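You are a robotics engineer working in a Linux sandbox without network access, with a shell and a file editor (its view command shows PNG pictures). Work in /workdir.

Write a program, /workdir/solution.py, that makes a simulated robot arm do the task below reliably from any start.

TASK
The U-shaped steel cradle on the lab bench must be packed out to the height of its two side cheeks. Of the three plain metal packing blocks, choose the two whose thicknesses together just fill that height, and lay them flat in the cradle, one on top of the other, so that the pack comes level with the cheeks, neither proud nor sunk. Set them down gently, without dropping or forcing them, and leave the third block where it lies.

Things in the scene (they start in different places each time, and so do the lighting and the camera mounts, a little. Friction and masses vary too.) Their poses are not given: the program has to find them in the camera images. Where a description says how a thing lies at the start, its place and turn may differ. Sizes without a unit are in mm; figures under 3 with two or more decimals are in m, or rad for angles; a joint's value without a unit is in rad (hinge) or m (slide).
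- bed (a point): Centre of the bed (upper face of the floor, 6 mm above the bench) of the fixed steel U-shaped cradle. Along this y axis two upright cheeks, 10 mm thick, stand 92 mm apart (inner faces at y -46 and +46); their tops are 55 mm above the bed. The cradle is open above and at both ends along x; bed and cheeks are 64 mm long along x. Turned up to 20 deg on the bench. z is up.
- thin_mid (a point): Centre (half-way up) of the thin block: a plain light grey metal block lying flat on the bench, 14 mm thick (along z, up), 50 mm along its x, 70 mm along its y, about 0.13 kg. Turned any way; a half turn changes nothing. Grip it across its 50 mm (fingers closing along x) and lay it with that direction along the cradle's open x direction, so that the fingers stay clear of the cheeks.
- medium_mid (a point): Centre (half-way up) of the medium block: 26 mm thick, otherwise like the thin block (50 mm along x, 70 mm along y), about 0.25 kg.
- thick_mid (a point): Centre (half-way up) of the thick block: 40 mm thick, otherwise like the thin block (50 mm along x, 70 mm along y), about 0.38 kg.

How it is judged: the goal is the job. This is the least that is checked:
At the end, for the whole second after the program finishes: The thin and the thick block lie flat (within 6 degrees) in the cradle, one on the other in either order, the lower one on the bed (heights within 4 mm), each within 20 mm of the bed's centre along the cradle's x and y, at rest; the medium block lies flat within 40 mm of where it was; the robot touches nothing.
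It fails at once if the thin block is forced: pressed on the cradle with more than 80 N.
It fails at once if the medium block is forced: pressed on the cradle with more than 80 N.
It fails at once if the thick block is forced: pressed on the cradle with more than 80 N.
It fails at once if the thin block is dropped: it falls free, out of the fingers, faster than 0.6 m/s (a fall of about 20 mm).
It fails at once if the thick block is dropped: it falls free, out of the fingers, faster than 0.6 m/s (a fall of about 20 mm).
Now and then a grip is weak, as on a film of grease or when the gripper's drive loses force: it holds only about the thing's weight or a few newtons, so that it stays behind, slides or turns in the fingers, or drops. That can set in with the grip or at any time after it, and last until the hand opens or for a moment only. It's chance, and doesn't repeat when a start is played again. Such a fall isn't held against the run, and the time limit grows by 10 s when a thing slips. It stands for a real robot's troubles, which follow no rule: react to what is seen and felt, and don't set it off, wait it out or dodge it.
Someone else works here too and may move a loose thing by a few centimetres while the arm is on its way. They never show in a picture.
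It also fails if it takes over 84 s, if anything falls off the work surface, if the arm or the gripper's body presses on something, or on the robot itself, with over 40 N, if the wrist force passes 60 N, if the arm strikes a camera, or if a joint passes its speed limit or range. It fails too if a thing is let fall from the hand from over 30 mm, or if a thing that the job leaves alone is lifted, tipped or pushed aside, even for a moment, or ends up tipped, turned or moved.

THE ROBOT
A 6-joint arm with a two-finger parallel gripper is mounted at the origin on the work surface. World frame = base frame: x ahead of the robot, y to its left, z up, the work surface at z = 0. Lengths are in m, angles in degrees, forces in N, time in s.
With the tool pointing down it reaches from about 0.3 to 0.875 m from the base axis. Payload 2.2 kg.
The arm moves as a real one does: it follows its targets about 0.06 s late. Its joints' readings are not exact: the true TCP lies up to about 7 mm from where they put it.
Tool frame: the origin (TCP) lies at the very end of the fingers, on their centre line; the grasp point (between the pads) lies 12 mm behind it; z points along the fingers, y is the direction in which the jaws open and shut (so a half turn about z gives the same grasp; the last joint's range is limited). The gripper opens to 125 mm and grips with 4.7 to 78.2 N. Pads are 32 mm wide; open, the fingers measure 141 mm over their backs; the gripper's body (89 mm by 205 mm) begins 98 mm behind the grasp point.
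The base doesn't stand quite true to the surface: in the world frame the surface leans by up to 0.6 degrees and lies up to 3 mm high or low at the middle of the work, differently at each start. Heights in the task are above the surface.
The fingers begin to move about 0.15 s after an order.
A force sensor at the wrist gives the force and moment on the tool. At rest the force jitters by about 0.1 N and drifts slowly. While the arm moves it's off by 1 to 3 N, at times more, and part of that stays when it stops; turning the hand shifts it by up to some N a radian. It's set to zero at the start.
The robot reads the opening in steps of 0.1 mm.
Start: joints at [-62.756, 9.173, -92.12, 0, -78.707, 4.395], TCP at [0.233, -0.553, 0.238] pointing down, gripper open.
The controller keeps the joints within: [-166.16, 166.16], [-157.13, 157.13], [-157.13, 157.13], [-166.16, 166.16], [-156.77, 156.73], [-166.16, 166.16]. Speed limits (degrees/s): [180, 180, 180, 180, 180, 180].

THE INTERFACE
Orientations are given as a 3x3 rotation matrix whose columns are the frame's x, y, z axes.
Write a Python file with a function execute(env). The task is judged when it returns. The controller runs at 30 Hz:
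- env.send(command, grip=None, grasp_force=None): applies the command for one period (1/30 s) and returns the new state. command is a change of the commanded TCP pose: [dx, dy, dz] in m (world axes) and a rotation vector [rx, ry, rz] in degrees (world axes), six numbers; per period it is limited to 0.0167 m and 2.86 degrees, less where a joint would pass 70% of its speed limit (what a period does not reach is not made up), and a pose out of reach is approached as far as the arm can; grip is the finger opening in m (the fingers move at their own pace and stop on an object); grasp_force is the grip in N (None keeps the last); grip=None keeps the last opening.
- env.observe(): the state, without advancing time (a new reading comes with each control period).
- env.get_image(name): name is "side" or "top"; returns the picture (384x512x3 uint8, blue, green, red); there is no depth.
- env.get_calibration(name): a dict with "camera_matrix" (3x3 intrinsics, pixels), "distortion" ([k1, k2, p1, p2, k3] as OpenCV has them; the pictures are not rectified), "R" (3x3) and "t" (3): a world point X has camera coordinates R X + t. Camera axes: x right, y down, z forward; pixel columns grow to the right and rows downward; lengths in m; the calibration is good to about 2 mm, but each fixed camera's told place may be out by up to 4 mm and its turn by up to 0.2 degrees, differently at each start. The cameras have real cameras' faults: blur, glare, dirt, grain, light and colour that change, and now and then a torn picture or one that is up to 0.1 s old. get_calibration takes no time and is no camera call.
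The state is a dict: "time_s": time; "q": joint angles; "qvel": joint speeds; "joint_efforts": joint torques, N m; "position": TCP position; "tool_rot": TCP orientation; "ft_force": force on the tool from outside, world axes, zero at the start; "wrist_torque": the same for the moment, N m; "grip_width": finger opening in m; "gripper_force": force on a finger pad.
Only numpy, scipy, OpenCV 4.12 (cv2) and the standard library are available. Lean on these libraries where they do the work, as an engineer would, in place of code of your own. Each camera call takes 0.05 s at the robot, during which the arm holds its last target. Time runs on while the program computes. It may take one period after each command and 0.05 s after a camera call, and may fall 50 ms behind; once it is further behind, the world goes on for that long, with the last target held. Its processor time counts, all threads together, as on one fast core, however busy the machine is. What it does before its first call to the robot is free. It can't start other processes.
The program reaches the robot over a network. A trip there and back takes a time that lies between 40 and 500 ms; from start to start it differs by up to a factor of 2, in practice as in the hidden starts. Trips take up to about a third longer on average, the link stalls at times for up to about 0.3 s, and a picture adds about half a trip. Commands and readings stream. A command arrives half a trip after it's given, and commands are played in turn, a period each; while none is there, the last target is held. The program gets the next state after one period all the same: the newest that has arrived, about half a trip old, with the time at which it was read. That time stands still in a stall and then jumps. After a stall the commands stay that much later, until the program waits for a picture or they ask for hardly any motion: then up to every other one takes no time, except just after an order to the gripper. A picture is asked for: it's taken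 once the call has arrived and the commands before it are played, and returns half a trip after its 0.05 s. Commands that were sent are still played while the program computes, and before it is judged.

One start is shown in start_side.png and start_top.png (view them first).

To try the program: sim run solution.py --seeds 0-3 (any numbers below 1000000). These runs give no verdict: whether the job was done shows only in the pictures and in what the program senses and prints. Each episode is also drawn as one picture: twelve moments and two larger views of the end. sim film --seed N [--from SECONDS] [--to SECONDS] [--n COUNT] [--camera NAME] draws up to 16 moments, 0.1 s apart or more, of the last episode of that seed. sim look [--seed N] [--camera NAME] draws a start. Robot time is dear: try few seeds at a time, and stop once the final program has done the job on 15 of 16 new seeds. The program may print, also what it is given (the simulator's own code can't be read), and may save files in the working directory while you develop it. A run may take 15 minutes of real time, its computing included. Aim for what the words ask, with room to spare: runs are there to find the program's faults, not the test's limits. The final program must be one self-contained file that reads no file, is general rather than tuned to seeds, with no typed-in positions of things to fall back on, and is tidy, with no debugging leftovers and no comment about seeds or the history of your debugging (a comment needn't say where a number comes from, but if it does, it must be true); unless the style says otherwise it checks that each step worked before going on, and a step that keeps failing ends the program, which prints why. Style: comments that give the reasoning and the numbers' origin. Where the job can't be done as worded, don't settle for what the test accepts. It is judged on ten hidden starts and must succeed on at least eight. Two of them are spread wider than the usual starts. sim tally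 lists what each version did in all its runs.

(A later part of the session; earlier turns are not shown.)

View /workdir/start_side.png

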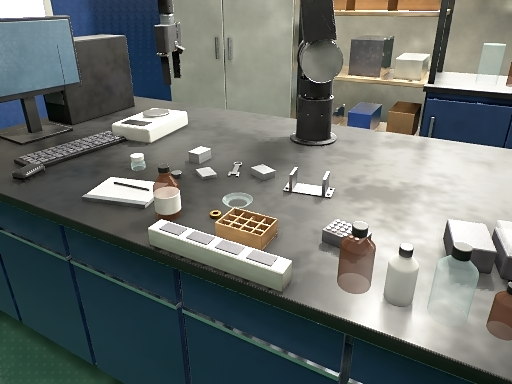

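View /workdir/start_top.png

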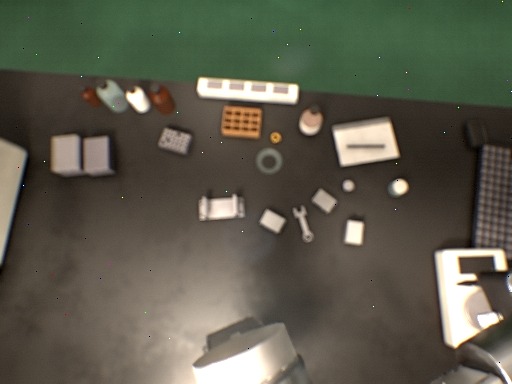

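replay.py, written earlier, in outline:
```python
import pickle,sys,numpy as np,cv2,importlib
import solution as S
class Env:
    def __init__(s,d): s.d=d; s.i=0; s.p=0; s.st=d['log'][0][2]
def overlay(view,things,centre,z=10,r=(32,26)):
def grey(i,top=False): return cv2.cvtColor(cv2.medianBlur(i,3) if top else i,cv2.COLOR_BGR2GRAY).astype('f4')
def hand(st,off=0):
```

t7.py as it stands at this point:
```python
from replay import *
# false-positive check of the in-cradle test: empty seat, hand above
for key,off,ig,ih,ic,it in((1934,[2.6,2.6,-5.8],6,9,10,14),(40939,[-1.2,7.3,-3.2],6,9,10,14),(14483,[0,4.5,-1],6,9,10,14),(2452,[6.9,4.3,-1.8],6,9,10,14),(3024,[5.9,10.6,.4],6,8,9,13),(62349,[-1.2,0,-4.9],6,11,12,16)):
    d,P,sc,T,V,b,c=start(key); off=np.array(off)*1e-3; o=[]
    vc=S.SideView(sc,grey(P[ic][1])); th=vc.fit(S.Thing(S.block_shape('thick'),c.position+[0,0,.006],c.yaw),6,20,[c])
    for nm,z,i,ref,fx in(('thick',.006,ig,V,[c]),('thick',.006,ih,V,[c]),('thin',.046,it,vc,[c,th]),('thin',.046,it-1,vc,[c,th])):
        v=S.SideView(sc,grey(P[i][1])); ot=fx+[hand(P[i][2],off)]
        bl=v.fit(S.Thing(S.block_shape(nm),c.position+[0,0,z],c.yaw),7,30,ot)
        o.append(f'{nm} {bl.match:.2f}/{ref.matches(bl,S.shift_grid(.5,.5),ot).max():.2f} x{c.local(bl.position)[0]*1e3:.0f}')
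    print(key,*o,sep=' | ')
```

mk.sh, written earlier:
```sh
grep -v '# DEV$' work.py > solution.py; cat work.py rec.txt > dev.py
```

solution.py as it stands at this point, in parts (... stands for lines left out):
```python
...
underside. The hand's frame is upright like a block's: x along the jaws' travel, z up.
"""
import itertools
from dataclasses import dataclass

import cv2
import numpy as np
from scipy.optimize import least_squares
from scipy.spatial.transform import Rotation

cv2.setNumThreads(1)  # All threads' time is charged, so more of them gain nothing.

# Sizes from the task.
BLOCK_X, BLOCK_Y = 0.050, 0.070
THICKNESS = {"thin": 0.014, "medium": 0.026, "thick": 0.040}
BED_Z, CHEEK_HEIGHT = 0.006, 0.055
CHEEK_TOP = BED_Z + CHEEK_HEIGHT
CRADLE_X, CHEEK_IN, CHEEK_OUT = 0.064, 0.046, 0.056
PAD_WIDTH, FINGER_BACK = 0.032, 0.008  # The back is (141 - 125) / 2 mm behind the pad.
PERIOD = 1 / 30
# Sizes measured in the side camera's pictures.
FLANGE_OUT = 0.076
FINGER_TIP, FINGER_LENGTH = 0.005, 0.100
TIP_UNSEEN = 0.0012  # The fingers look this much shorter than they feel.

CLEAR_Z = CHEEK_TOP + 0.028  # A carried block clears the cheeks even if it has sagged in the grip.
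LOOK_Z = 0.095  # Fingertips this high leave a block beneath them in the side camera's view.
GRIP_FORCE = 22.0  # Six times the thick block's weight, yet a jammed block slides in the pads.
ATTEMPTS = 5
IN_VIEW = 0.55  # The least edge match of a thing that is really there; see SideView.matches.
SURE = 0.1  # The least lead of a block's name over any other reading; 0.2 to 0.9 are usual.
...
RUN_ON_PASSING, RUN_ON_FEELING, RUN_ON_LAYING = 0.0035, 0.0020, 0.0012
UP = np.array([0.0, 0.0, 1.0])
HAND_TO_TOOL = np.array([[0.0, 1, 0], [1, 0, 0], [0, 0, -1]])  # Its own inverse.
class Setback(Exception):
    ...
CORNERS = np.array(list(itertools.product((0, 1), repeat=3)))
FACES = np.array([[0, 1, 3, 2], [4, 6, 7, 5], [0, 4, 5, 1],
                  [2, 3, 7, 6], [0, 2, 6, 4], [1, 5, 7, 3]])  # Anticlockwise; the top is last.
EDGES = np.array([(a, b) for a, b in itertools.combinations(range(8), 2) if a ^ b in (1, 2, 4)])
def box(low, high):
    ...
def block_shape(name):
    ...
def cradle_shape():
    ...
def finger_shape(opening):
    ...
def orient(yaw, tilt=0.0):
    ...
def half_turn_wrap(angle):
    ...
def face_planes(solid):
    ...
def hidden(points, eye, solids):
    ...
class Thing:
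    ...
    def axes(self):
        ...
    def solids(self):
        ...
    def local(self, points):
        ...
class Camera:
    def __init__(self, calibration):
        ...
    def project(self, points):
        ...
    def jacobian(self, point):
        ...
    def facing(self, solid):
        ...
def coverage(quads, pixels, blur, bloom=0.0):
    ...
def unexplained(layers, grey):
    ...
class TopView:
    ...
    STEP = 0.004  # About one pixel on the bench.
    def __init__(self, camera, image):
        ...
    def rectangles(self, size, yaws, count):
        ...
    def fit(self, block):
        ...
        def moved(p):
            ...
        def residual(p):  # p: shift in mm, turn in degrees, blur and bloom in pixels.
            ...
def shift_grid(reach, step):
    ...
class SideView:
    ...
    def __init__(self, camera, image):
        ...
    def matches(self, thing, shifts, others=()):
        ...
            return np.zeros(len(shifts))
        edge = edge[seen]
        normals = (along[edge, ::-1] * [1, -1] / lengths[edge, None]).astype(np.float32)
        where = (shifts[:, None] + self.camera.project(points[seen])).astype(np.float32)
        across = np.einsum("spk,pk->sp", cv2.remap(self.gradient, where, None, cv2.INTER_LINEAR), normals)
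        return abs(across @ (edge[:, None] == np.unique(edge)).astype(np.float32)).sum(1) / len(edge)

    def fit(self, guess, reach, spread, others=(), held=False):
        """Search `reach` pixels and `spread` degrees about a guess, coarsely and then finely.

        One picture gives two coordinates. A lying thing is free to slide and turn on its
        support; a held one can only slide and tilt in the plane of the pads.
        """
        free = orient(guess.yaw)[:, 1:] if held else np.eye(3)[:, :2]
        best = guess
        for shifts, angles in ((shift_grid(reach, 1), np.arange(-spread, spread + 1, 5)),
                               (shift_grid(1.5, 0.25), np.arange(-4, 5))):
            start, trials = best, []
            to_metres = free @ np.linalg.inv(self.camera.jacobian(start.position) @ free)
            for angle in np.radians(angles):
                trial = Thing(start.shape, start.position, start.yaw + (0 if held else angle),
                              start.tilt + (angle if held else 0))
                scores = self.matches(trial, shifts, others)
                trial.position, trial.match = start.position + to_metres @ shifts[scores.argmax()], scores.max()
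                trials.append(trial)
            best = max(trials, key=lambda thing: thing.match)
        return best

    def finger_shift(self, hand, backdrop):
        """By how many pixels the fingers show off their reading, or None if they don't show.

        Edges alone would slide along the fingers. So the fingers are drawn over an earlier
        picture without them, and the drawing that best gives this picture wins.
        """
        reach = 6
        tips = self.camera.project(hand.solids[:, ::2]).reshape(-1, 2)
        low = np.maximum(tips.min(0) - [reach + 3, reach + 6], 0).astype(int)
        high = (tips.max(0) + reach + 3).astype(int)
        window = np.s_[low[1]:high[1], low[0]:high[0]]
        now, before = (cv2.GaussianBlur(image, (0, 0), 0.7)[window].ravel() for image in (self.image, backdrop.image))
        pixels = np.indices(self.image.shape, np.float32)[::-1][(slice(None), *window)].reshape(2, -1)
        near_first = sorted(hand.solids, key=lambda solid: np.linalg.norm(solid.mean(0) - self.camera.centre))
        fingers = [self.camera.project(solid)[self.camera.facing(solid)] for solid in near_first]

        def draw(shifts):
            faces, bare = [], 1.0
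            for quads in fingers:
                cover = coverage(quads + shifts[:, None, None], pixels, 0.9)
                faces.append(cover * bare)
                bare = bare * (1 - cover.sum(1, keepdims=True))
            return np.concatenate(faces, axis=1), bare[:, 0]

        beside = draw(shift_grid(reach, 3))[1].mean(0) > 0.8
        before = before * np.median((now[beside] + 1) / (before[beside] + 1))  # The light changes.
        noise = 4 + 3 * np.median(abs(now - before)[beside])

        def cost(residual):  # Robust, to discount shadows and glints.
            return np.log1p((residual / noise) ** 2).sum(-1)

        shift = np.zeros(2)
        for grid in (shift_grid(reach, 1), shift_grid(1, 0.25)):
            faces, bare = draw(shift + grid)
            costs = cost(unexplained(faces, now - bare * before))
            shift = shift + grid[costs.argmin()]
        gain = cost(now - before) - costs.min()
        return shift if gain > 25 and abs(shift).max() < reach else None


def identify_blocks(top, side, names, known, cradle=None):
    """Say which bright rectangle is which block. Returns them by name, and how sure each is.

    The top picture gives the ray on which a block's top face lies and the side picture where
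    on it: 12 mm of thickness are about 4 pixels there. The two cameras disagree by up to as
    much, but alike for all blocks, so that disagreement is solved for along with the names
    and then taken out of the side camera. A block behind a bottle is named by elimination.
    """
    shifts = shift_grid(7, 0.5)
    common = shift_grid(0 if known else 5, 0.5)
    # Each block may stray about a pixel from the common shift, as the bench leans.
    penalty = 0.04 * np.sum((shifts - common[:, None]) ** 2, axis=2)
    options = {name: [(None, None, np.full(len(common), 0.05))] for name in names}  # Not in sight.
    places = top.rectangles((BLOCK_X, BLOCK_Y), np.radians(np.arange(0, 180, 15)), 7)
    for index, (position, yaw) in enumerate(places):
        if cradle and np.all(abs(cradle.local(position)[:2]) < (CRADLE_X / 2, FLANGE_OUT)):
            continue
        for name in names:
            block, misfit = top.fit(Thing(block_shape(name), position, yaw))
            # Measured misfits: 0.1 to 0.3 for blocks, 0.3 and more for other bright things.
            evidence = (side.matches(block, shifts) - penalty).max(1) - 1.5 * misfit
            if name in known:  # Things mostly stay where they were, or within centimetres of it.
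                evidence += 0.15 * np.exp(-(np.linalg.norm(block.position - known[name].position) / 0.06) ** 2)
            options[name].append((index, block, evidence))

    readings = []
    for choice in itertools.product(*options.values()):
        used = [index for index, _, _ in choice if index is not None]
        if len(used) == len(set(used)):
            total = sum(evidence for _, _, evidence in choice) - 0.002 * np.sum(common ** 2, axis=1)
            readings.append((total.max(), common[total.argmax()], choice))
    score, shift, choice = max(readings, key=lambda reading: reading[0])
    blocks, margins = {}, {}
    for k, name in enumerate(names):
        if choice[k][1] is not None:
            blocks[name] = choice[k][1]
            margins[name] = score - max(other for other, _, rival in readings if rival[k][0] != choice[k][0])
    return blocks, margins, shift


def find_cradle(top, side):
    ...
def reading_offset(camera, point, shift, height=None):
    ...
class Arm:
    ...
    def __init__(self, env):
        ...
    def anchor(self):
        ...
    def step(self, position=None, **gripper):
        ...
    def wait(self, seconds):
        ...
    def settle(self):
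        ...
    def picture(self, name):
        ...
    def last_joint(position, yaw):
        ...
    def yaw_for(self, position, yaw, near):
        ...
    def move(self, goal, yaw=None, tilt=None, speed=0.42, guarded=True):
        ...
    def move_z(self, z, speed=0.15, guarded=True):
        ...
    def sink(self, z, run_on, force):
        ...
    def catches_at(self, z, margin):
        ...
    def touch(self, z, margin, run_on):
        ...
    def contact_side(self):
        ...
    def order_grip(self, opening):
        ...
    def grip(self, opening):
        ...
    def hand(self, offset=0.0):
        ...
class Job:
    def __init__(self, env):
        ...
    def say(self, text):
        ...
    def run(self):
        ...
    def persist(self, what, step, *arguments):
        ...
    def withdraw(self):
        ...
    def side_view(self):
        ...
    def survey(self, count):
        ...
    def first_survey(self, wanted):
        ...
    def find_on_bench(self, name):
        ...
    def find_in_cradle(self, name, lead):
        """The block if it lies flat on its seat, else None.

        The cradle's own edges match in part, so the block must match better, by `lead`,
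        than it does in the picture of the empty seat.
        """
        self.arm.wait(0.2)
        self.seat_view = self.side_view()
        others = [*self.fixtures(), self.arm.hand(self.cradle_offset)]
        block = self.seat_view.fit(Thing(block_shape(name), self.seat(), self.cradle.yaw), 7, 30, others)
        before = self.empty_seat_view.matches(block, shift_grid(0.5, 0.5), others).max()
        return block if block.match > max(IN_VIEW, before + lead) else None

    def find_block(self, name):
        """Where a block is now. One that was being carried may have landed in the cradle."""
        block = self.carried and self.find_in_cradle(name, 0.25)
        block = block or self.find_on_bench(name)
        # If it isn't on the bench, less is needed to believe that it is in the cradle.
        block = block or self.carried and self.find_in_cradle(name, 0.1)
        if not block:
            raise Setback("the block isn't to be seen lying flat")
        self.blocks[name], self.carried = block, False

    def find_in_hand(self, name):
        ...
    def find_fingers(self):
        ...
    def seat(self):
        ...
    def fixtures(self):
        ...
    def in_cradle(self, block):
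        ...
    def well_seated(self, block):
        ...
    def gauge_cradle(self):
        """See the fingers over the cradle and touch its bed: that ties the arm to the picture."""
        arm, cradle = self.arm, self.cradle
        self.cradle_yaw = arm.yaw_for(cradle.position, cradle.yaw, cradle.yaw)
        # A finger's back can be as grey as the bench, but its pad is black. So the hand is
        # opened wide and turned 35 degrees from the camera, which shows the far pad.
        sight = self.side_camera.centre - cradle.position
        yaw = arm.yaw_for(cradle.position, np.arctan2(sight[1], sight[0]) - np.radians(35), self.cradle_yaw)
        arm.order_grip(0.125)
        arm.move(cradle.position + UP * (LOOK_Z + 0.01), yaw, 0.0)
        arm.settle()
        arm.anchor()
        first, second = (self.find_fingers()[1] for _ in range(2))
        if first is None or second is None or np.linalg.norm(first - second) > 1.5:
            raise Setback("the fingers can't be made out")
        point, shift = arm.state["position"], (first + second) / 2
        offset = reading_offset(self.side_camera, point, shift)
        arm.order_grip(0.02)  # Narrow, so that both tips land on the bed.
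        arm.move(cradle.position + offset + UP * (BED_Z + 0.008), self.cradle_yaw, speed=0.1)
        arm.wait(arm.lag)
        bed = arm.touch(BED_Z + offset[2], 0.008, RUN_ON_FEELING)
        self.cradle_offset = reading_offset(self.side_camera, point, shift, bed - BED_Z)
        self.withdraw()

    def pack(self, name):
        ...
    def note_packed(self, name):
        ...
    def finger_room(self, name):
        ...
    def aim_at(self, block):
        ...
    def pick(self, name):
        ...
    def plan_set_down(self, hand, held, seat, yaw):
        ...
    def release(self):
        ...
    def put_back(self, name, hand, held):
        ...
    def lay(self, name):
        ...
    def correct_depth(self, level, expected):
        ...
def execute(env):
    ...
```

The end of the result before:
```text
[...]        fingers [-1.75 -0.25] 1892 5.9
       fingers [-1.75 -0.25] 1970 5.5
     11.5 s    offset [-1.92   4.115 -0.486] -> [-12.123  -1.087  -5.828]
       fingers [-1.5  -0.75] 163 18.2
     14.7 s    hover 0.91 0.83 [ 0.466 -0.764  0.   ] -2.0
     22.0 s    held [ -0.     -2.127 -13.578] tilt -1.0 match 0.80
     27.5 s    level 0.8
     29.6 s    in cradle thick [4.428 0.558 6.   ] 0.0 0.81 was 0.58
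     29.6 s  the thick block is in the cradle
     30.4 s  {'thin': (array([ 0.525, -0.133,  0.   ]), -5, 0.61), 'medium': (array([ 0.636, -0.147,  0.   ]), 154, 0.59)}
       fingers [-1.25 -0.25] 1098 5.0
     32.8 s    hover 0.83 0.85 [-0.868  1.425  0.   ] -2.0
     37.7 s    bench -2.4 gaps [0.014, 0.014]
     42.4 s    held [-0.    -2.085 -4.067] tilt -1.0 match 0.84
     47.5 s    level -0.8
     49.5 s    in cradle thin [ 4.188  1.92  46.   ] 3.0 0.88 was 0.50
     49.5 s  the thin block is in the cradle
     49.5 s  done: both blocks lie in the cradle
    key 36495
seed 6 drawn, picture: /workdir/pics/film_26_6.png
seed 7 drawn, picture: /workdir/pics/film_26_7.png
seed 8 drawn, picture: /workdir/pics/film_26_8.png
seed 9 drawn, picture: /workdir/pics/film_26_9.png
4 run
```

```bash
cd /workdir; cat > t8.py <<'E'
from replay import *
rows=[]
d,P,sc,T,V,b,c=start(28633)
ims=[overlay(V,[(c,0)],c.position+[0,0,.1],r=(32,36))]
for i in (6,8):
    v=S.SideView(sc,grey(P[i][1])); h=hand(P[i][2]); sh=v.finger_shift(h,V)
    ims.append(overlay(v,[(h,0 if sh is None else sh),(c,0)],c.position+[0,0,.1],r=(32,36)))
u,v=sc.project(c.position+[0,0,.1]).astype(int)
cv2.imwrite('v.png',np.vstack([np.hstack(ims),np.hstack([cv2.resize(P[i][1][v-36:v+36,u-32:u+32],None,fx=10,fy=10,interpolation=cv2.INTER_NEAREST) for i in(3,6,8)])]))
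E
python3 t8.py
```

View /workdir/v.png

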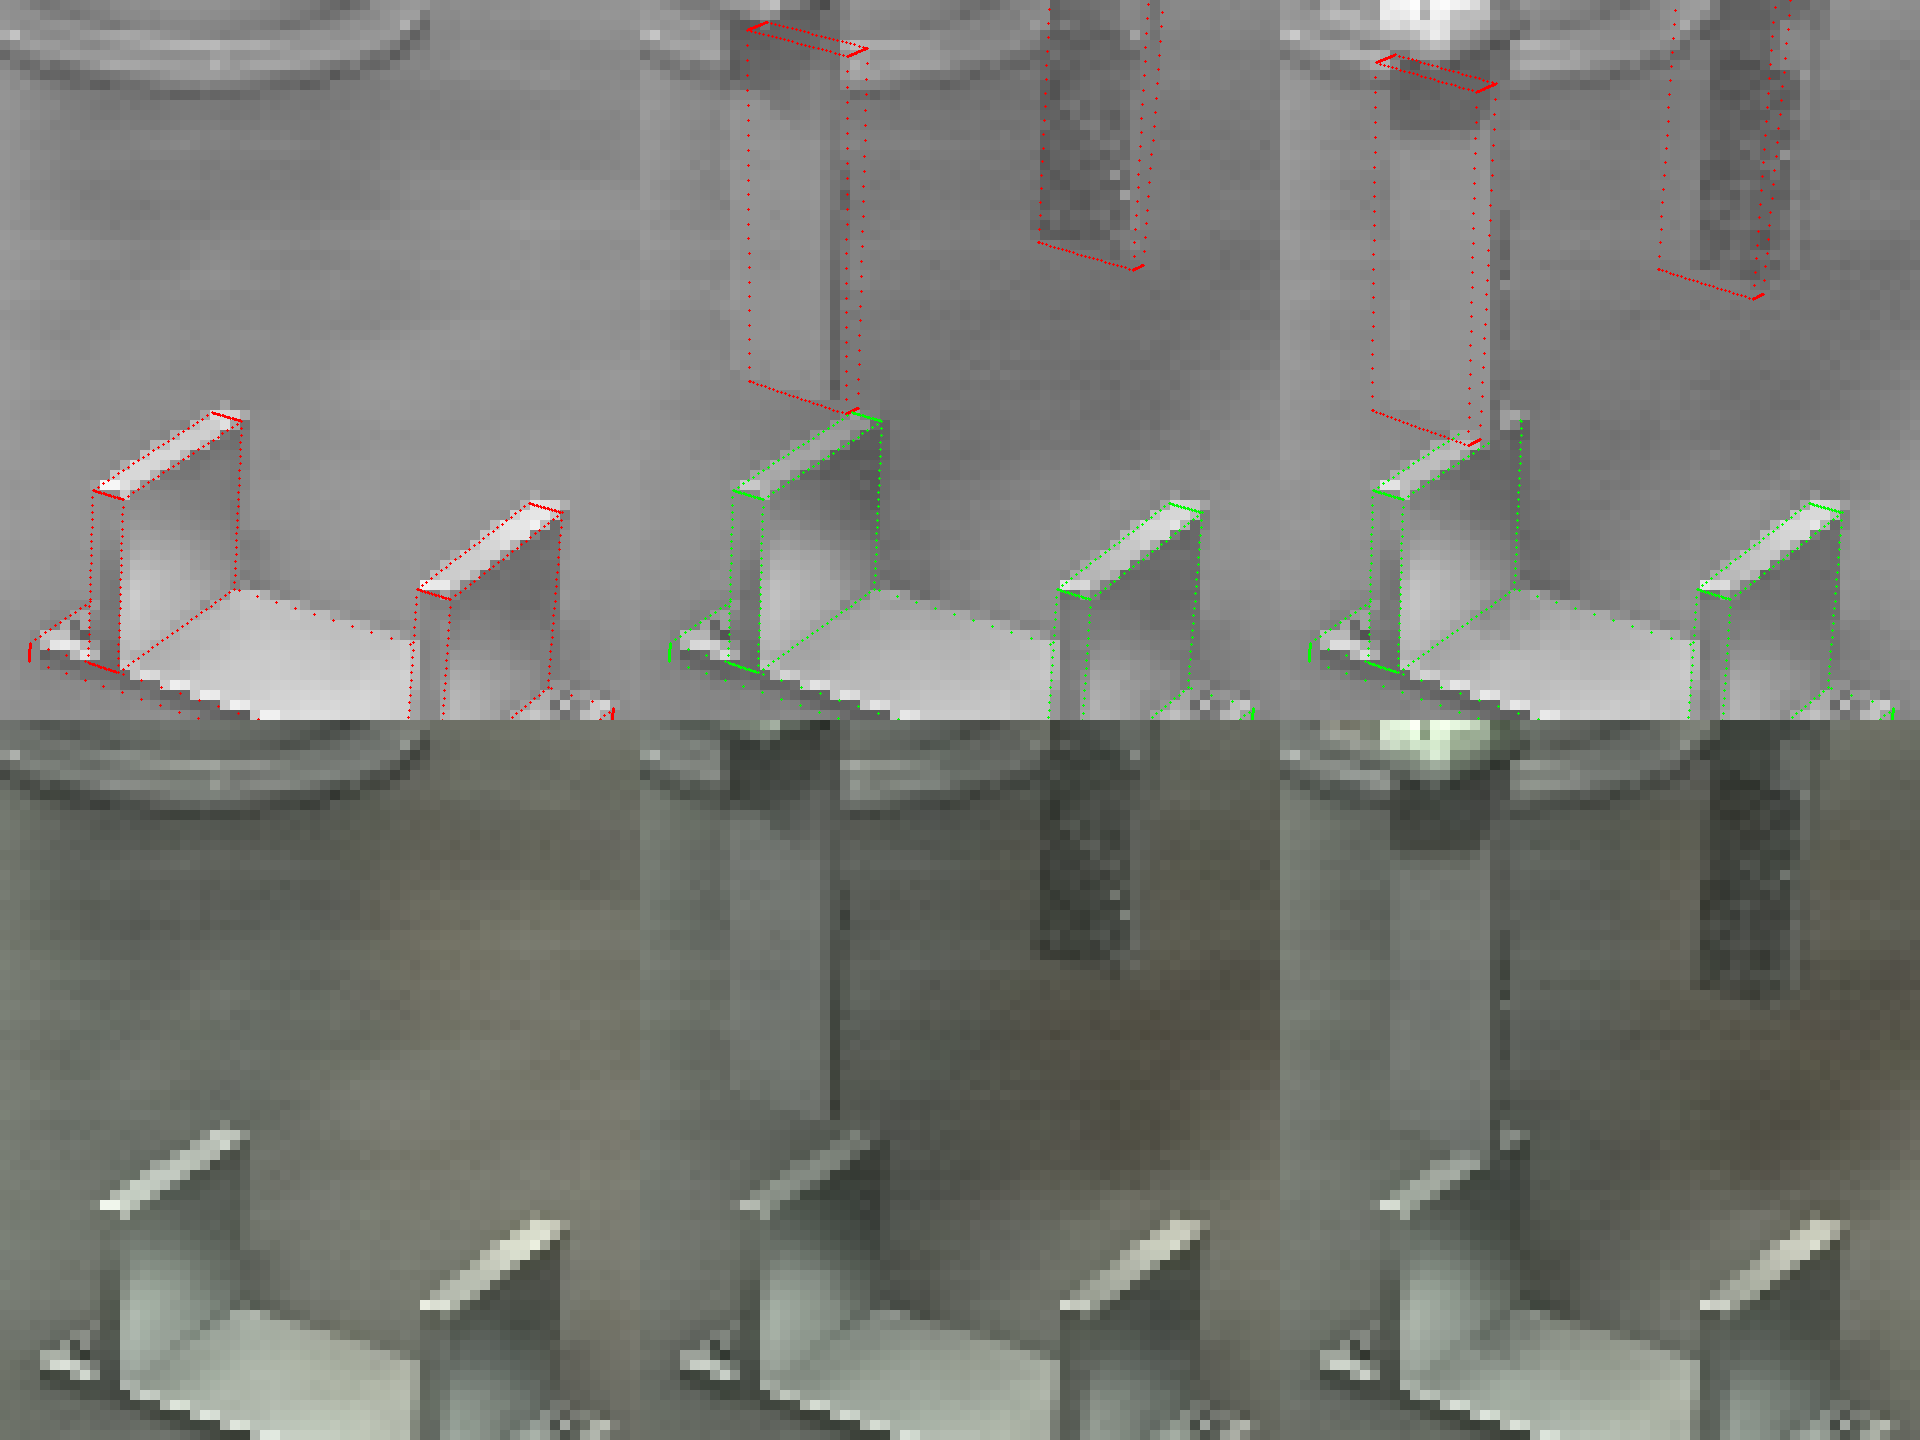

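```bash
cd /workdir; cat > p5.py <<'E'
s=open('work.py').read()
def rep(a,b):
    global s
    assert s.count(a)==1,a
    s=s.replace(a,b)
a=s.index('        reach = 6\n'); b=s.index('def identify_blocks')
s=s[:a]+'''        reach = 6
        tips = self.camera.project(hand.solids[:, ::2]).reshape(-1, 2)
        low = np.maximum(tips.min(0) - [reach + 4, reach + 6], 0).astype(int)
        high = (tips.max(0) + reach + 4).astype(int)
        window = np.s_[low[1]:high[1], low[0]:high[0]]
        now, before = (cv2.GaussianBlur(view.image, (0, 0), 0.7)[window] for view in (self, backdrop))
        pixels = (np.indices(now.shape)[::-1].reshape(2, -1) + low[:, None]).astype(np.float32)
        near_first = sorted(hand.solids, key=lambda solid: np.linalg.norm(solid.mean(0) - self.camera.centre))
        fingers = [self.camera.project(solid)[self.camera.facing(solid)] for solid in near_first]
        blur_rows, blur_columns = (gaussian_filter1d(np.eye(n, dtype=np.float32), HP, axis=0) for n in now.shape)
        before = (before * np.median((now + 1) / (before + 1))).ravel()  # The light changes.

        def detail(flat):  # Without the hand's soft shadow, which the backdrop lacks.
            return flat - (blur_rows @ flat.reshape(-1, *now.shape) @ blur_columns.T).reshape(flat.shape)

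        change = detail(now.ravel() - before)
        noise = N0 + N1 * np.median(abs(change))

        def cost(residual):  # Robust, to discount glints.
            return np.log1p((residual / noise) ** 2).sum(-1)

        shift = np.zeros(2)
        for grid in (shift_grid(reach, 1), shift_grid(1, 0.25)):
            faces, bare = [], 1.0
            for quads in fingers:
                cover = coverage(quads + (shift + grid)[:, None, None], pixels, 0.9)
                faces.append(cover * bare)
                bare = bare * (1 - cover.sum(1, keepdims=True))
            costs = cost(unexplained(detail(np.concatenate(faces, axis=1)), detail(now.ravel() - bare[:, 0] * before)))
            shift = shift + grid[costs.argmin()]
        gain = cost(change) - costs.min()
        print("   fingers", shift, round(gain), round(noise, 1))  # DEV
        self.gain = gain  # DEV
        return shift if gain > 25 and abs(shift).max() < reach else None


'''+s[b:]
rep("from scipy.optimize","from scipy.ndimage import gaussian_filter1d\nfrom scipy.optimize")
rep("def fit(self, guess, reach, spread, others=(), held=False):","def fit(self, guess, reach, spread, others=(), held=False, without=None):")
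rep('''        support; a held one can only slide and tilt in the plane of the pads.
''','''        support; a held one can only slide and tilt in the plane of the pads. Edges that are
        also in the view `without` the thing count for less.
''')
rep('''                scores = self.matches(trial, shifts, others)
''','''                scores = self.matches(trial, shifts, others)
                if without:
                    scores -= 0.6 * without.matches(trial, shifts, others)
''')
open('work.py','w').write(s)
E
python3 p5.py; cat > t9.py <<'E'
import work,sys; sys.modules['solution']=work
from replay import *
import io,contextlib,time
np.set_printoptions(precision=2,suppress=True,linewidth=220)
G={3024:([5.92,10.6,.39],-1.65,(6,)),62349:([-1.18,-.14,-4.89],1.2,(6,)),40939:([-1.17,7.32,-3.2],-.7,(6,)),1934:([2.6,2.65,-5.84],-2.95,(6,)),14483:([-.26,4.5,-1.07],-.5,(6,)),2452:([6.9,4.3,-1.8],.1,(6,)),11477:([3.24,.41,-.27],.15,(6,)),28633:([-1.38,8.76,-.3],4.05,(6,8,9)),1393:([-2.59,4.77,-3.8],.05,(6,)),36495:([-12.1,-1.09,-5.83],.4,(6,))}
cases=[]
for key,(off,lv,idx) in G.items():
    d,P,sc,T,V,b,c=start(key); sg=sc.centre-c.position; off=np.array(off)*1e-3+sg*[1,1,0]*lv*1e-3/sg[2]
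    for i in idx: cases.append((S.SideView(sc,grey(P[i][1])),P[i][2],V,-sc.jacobian(P[i][2]['position'])@off))
for hp in(1.5,2.5,4):
  for n0,n1 in((1.5,2),(3,4),(10,10)):
    S.HP,S.N0,S.N1=hp,n0,n1; e=[];g=[];t=time.time()
    for v,st,V,tr in cases:
        with contextlib.redirect_stdout(io.StringIO()): sh=v.finger_shift(hand(st),V)
        e.append(sh-tr if sh is not None else [9,9]); g.append(v.gain)
    e=np.array(e); print(hp,n0,n1,'v',e[:,1],f'{e[:,1].mean():.2f} {e[:,1].std():.2f} mingain {min(g):.0f} t {(time.time()-t)/len(e):.2f}\n           u',e[:,0])
E
python3 t9.py
```

```text
1.5 1.5 2 v [ 0.47  0.34  0.05 -0.01  0.48  0.2   0.    0.3   0.58  0.58  0.02  0.22] 0.27 0.21 mingain 216 t 0.06
           u [ 0.77 -0.03 -0.02 -0.33 -0.01  0.    0.25  1.15  1.16  1.16 -0.27 -0.03]
1.5 3 4 v [ 0.47  0.34  0.05 -0.01  0.48  0.2   0.25  0.3   0.58  0.58  0.02  0.22] 0.29 0.20 mingain 93 t 0.06
           u [ 0.77  0.22 -0.02 -0.33 -0.01  0.    0.25  1.15  1.16  1.16 -0.27 -0.03]
1.5 10 10 v [ 0.72  0.34  0.05 -0.01  0.48  0.2   0.25  9.    0.83  0.58  0.02 -0.03] 1.03 2.42 mingain 16 t 0.06
           u [ 0.77  0.22 -0.02 -0.33 -0.26  0.    0.25  9.    1.16  1.16 -0.27 -0.03]
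2.5 1.5 2 v [ 0.47  0.34  0.05 -0.26  0.48  0.2   0.    0.3   0.58  0.33  0.02 -0.03] 0.21 0.24 mingain 298 t 0.06
           u [ 0.77  0.22 -0.02 -0.33 -0.01  0.    0.25  1.15  1.16  1.16 -0.27 -0.03]
2.5 3 4 v [ 0.47  0.34  0.05 -0.26  0.48  0.2   0.25  0.3   0.58  0.58  0.02 -0.03] 0.25 0.25 mingain 126 t 0.06
           u [ 0.77  0.22 -0.02 -0.33 -0.01  0.    0.25  1.15  1.41  1.41 -0.27 -0.03]
2.5 10 10 v [ 0.72  0.34  0.05 -0.26  0.48  0.2   0.25  9.    0.58  0.58  0.02 -0.03] 0.99 2.43 mingain 23 t 0.06
           u [ 1.02  0.22 -0.02 -0.08 -0.01  0.    0.25  9.    1.41  1.41 -0.27 -0.03]
4 1.5 2 v [ 0.22  0.34  0.05 -0.26  0.48  0.2   0.25  0.3   0.33  0.08  0.02 -0.03] 0.16 0.19 mingain 358 t 0.05
           u [ 0.77  0.22 -0.02 -0.33 -0.01  0.    0.5   1.4   1.41  1.41 -0.27 -0.03]
4 3 4 v [ 0.47  0.34  0.05 -0.26  0.48  0.2   0.25  0.3   0.58  0.33  0.02 -0.03] 0.23 0.23 mingain 143 t 0.05
           u [ 1.02  0.22 -0.02 -0.33 -0.01  0.    0.25  1.4   1.41  1.41 -0.27 -0.03]
4 10 10 v [ 0.97  0.34  0.05 -0.26  0.48  0.2   0.25  0.3   0.58  0.58  0.02 -0.03] 0.29 0.32 mingain 26 t 0.05
           u [ 1.02  0.22 -0.02 -0.08 -0.01  0.25  0.25  1.4   1.41  1.41 -0.27 -0.03]
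```

```bash
cd /workdir; cat > p6.py <<'E'
s=open('work.py').read()
def rep(a,b):
    global s
    assert s.count(a)==1,a
    s=s.replace(a,b)
rep("float32), HP, axis","float32), 4, axis"); rep("N0 + N1 *","1.5 + 2 *"); rep("gain > 25","gain > 60")
rep("        self.gain = gain  # DEV\n","")
rep("TIP_UNSEEN = 0.0012","TIP_UNSEEN = 0.001")
a=s.index('        block = self.seat_view.fit('); b=s.index('    def find_block')
s=s[:a]+'''        block = self.seat_view.fit(Thing(block_shape(name), self.seat(), self.cradle.yaw), 7, 30, others,
                                   without=self.empty_seat_view)
        now, before = (view.matches(block, shift_grid(0.5, 0.5), others).max()
                       for view in (self.seat_view, self.empty_seat_view))
        self.say(f"  in cradle {name} {self.cradle.local(block.position) * 1e3} {np.degrees(block.yaw - self.cradle.yaw):.1f} {now:.2f} was {before:.2f}")  # DEV
        return block if now > max(IN_VIEW, before + lead) else None

'''+s[b:]
rep("arm.move(cradle.position + UP * (LOOK_Z + 0.01), yaw, 0.0)","arm.move(cradle.position + UP * (LOOK_Z + 0.02), yaw, 0.0)")
open('work.py','w').write(s)
E
python3 p6.py; sh mk.sh; cat > t7.py <<'E'
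from replay import *
for key,off,ig,ih,ic,it in((1934,[2.6,2.6,-5.8],6,9,10,14),(40939,[-1.2,7.3,-3.2],6,9,10,14),(14483,[0,4.5,-1],6,9,10,14),(2452,[6.9,4.3,-1.8],6,9,10,14),(3024,[5.9,10.6,.4],6,8,9,13),(62349,[-1.2,0,-4.9],6,11,12,16),(11477,[3,0,0],6,9,10,14),(36495,[-12,-1,-6],6,9,10,14),(28633,[3,9,0],6,11,12,16)):
    d,P,sc,T,V,b,c=start(key); off=np.array(off)*1e-3; o=[]
    vc=S.SideView(sc,grey(P[ic][1])); th=vc.fit(S.Thing(S.block_shape('thick'),c.position+[0,0,.006],c.yaw),6,20,[c])
    for nm,z,i,ref,fx in(('thick',.006,ig,V,[c]),('thick',.006,ih-1,V,[c]),('thin',.046,it-1,vc,[c,th]),('THICK',.006,ic,V,[c]),('THIN',.046,it+1,vc,[c,th])):
        v=S.SideView(sc,grey(P[i][1])); ot=fx+[hand(P[i][2],off)]
        bl=v.fit(S.Thing(S.block_shape(nm.lower()),c.position+[0,0,z],c.yaw),7,30,ot,without=ref)
        o.append(f'{nm} {v.matches(bl,S.shift_grid(.5,.5),ot).max():.2f}/{ref.matches(bl,S.shift_grid(.5,.5),ot).max():.2f} {c.local(bl.position)[0]*1e3:.0f},{c.local(bl.position)[1]*1e3:.0f}')
    print(key,*o,sep=' | ')
E
python3 t7.py
cat > inj1.txt <<'E'

_lay=Job.lay; _aim=Job.aim_at; N={'lay':0,'aim':0}
def lay(self,name):
    N['lay']+=1
    if N['lay']==1: self.nudge=0.016
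    if name=='thin' and 't' not in N:
        N['t']=1; self.nudge=0; d=self.cradle.axes[:,0]*0.016; p=Job.plan_set_down
        Job.plan_set_down=lambda s,h,b,seat,y:p(s,h,b,seat+d,y)
        try: return _lay(self,name)
        finally: Job.plan_set_down=p
    return _lay(self,name)
Job.lay=lay
E
cat > inj2.txt <<'E'

_aim=Job.aim_at; N={'aim':0}
def aim(self,b):
    N['aim']+=1
    return _aim(self,b)+b.axes[:,1]*{1:0.027,3:-0.014}.get(N['aim'],0)
Job.aim_at=aim
E
cat dev.py inj1.txt > i1.py; cat dev.py inj2.txt > i2.py; sim run i1.py --seeds 10; sim run i2.py --seeds 12
```

```text
1934 | thick 0.53/0.51 23,-5 | thick 0.47/0.47 28,-7 | thin 0.73/0.70 41,13 | THICK 0.96/0.39 11,3 | THIN 0.82/0.40 11,3
40939 | thick 0.60/0.60 5,-10 | thick 0.64/0.63 5,8 | thin 0.73/0.74 23,22 | THICK 0.91/0.58 6,5 | THIN 0.85/0.32 1,4
14483 | thick 0.54/0.58 1,1 | thick 0.43/0.34 -30,5 | thin 0.60/0.60 27,23 | THICK 0.68/0.45 -2,2 | THIN 0.63/0.36 -1,1
2452 | thick 0.38/0.35 1,-20 | thick 0.51/0.51 9,-5 | thin 0.73/0.73 31,14 | THICK 0.87/0.48 5,4 | THIN 0.72/0.44 2,1
3024 | thick 0.67/0.65 3,5 | thick 0.67/0.66 2,8 | thin 0.72/0.74 28,22 | THICK 0.97/0.59 6,5 | THIN 0.77/0.42 3,5
62349 | thick 0.63/0.63 20,-11 | thick 0.63/0.61 10,-12 | thin 0.77/0.76 32,1 | THICK 0.74/0.43 4,0 | THIN 0.74/0.43 -3,-1
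11477 | thick 0.62/0.64 22,19 | thick 0.65/0.65 21,18 | thin 0.69/0.70 33,15 | THICK 0.79/0.37 7,4 | THIN 0.66/0.42 -1,2
36495 | thick 0.68/0.70 8,11 | thick 0.67/0.70 8,11 | thin 0.71/0.70 28,9 | THICK 0.79/0.47 0,-1 | THIN 0.86/0.43 6,1
28633 | thick 0.69/0.65 7,10 | thick 0.60/0.60 7,10 | thin 0.73/0.71 27,15 | THICK 0.99/0.52 -0,1 | THIN 0.69/0.37 5,1
seed 10: ran (49.96 s, 1.18 s of it while the program computed)
  peaks (forces smoothed over 0.04 s; joint_speed as a share of its limit): {'wrist_N': 13.69, 'joint_speed': 0.29}
  printed:
      1.7 s  {'thin': (array([ 0.543, -0.13 ,  0.   ]), -1, 0.47), 'medium': (array([ 0.436, -0.258,  0.   ]), -3, 0.47), 'thick': (array([0.574, 0.004, 0.   ]), 162, 0.62)} [-1.5  0.5] lag 0.30
      1.7 s  cradle [0.58  0.155 0.   ] -13.0 0.78
       fingers [ 0.   -1.25] 956 9.1
       fingers [ 0.   -1.25] 968 9.2
      9.1 s    offset [ 1.013  0.773 -3.104] -> [ 3.171  1.821 -2.182]
       fingers [-0.25 -1.25] 581 9.5
     11.3 s    hover 0.91 0.90 [-2.886  0.911  0.   ] 2.0
     17.2 s    held [  0.      1.801 -13.392] tilt 0.0 match 0.89
     19.0 s  packing the thick block: the hand met something on its way
     20.9 s    held [ -0.      2.672 -13.097] tilt 5.0 match 0.90
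     22.9 s  packing the thick block: the hand met something on its way
     24.7 s    held [-0.    10.531 -8.122] tilt 27.0 match 0.89
     32.7 s  packing the thick block: the block sat badly in the fingers and was put back
     34.6 s  {'thin': (array([ 0.543, -0.13 ,  0.   ]), -2, 0.84), 'medium': (array([ 0.436, -0.258,  0.   ]), -3, 0.79), 'thick': (array([0.575, 0.005, 0.   ]), 160, 0.75)}
       fingers [ 0.   -1.25] 612 8.7
     36.6 s    hover 0.86 0.91 [-2.885  0.911  0.   ] 1.0
     42.5 s    held [ -0.      1.746 -12.64 ] tilt -1.0 match 0.91
     44.0 s  packing the thick block: the block came down on a cheek
     45.8 s    held [  0.      1.714 -12.647] tilt 0.0 match 0.90
     47.7 s  packing the thick block: the hand met something on its way
     48.4 s  giving up: packing the thick block failed 5 times
    key 12535
seed 10 drawn, picture: /workdir/pics/film_27_10.png
1 run
seed 12: stopped at 25.12 s: the arm or the gripper's body pressed on something with over 40 N (gripper body/arm wrist3 on reagent_c3) (25.12 s, 1.28 s of it while the program computed)
  peaks (forces smoothed over 0.04 s; joint_speed as a share of its limit): {'wrist_N': 41.61, 'joint_speed': 0.35}
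  printed:
      1.6 s  {'thin': (array([0.517, 0.037, 0.   ]), 68, 0.4), 'medium': (array([ 0.408, -0.31 ,  0.   ]), 4, 0.34), 'thick': (array([ 0.678, -0.073,  0.   ]), 15, 0.32)} [-2.5 -1. ] lag 0.30
      1.6 s  cradle [0.509 0.357 0.   ] -11.0 0.67
       fingers [ 0.   -0.25] 689 4.6
       fingers [1.5 0. ] 719 4.9
      6.3 s  gauging the cradle: the fingers can't be made out
       fingers [1.5 0. ] 686 5.0
       fingers [1.5 0. ] 717 4.8
     11.5 s    offset [ 1.031 -3.651 -0.329] -> [-6.841 -5.667 -4.126]
       fingers [-0.25 -0.75] 670 17.6
     14.6 s    hover 0.54 0.50 [-1.647 -0.287  0.   ] 0.0
     18.3 s  packing the thick block: the block slipped out of the fingers
     20.4 s  {'thin': (array([0.517, 0.037, 0.   ]), 68, 0.83), 'medium': (array([ 0.408, -0.31 ,  0.   ]), 4, 0.49), 'thick': (array([ 0.68 , -0.074,  0.   ]), 14, 0.45)}
       fingers [-0.25 -0.75] 693 14.8
     22.6 s    hover 0.52 0.51 [0. 0. 0.] -1.0
     24.9 s  packing the thick block: the hand met something on its way
seed 12 drawn, picture: /workdir/pics/film_28_12.png
1 run
```

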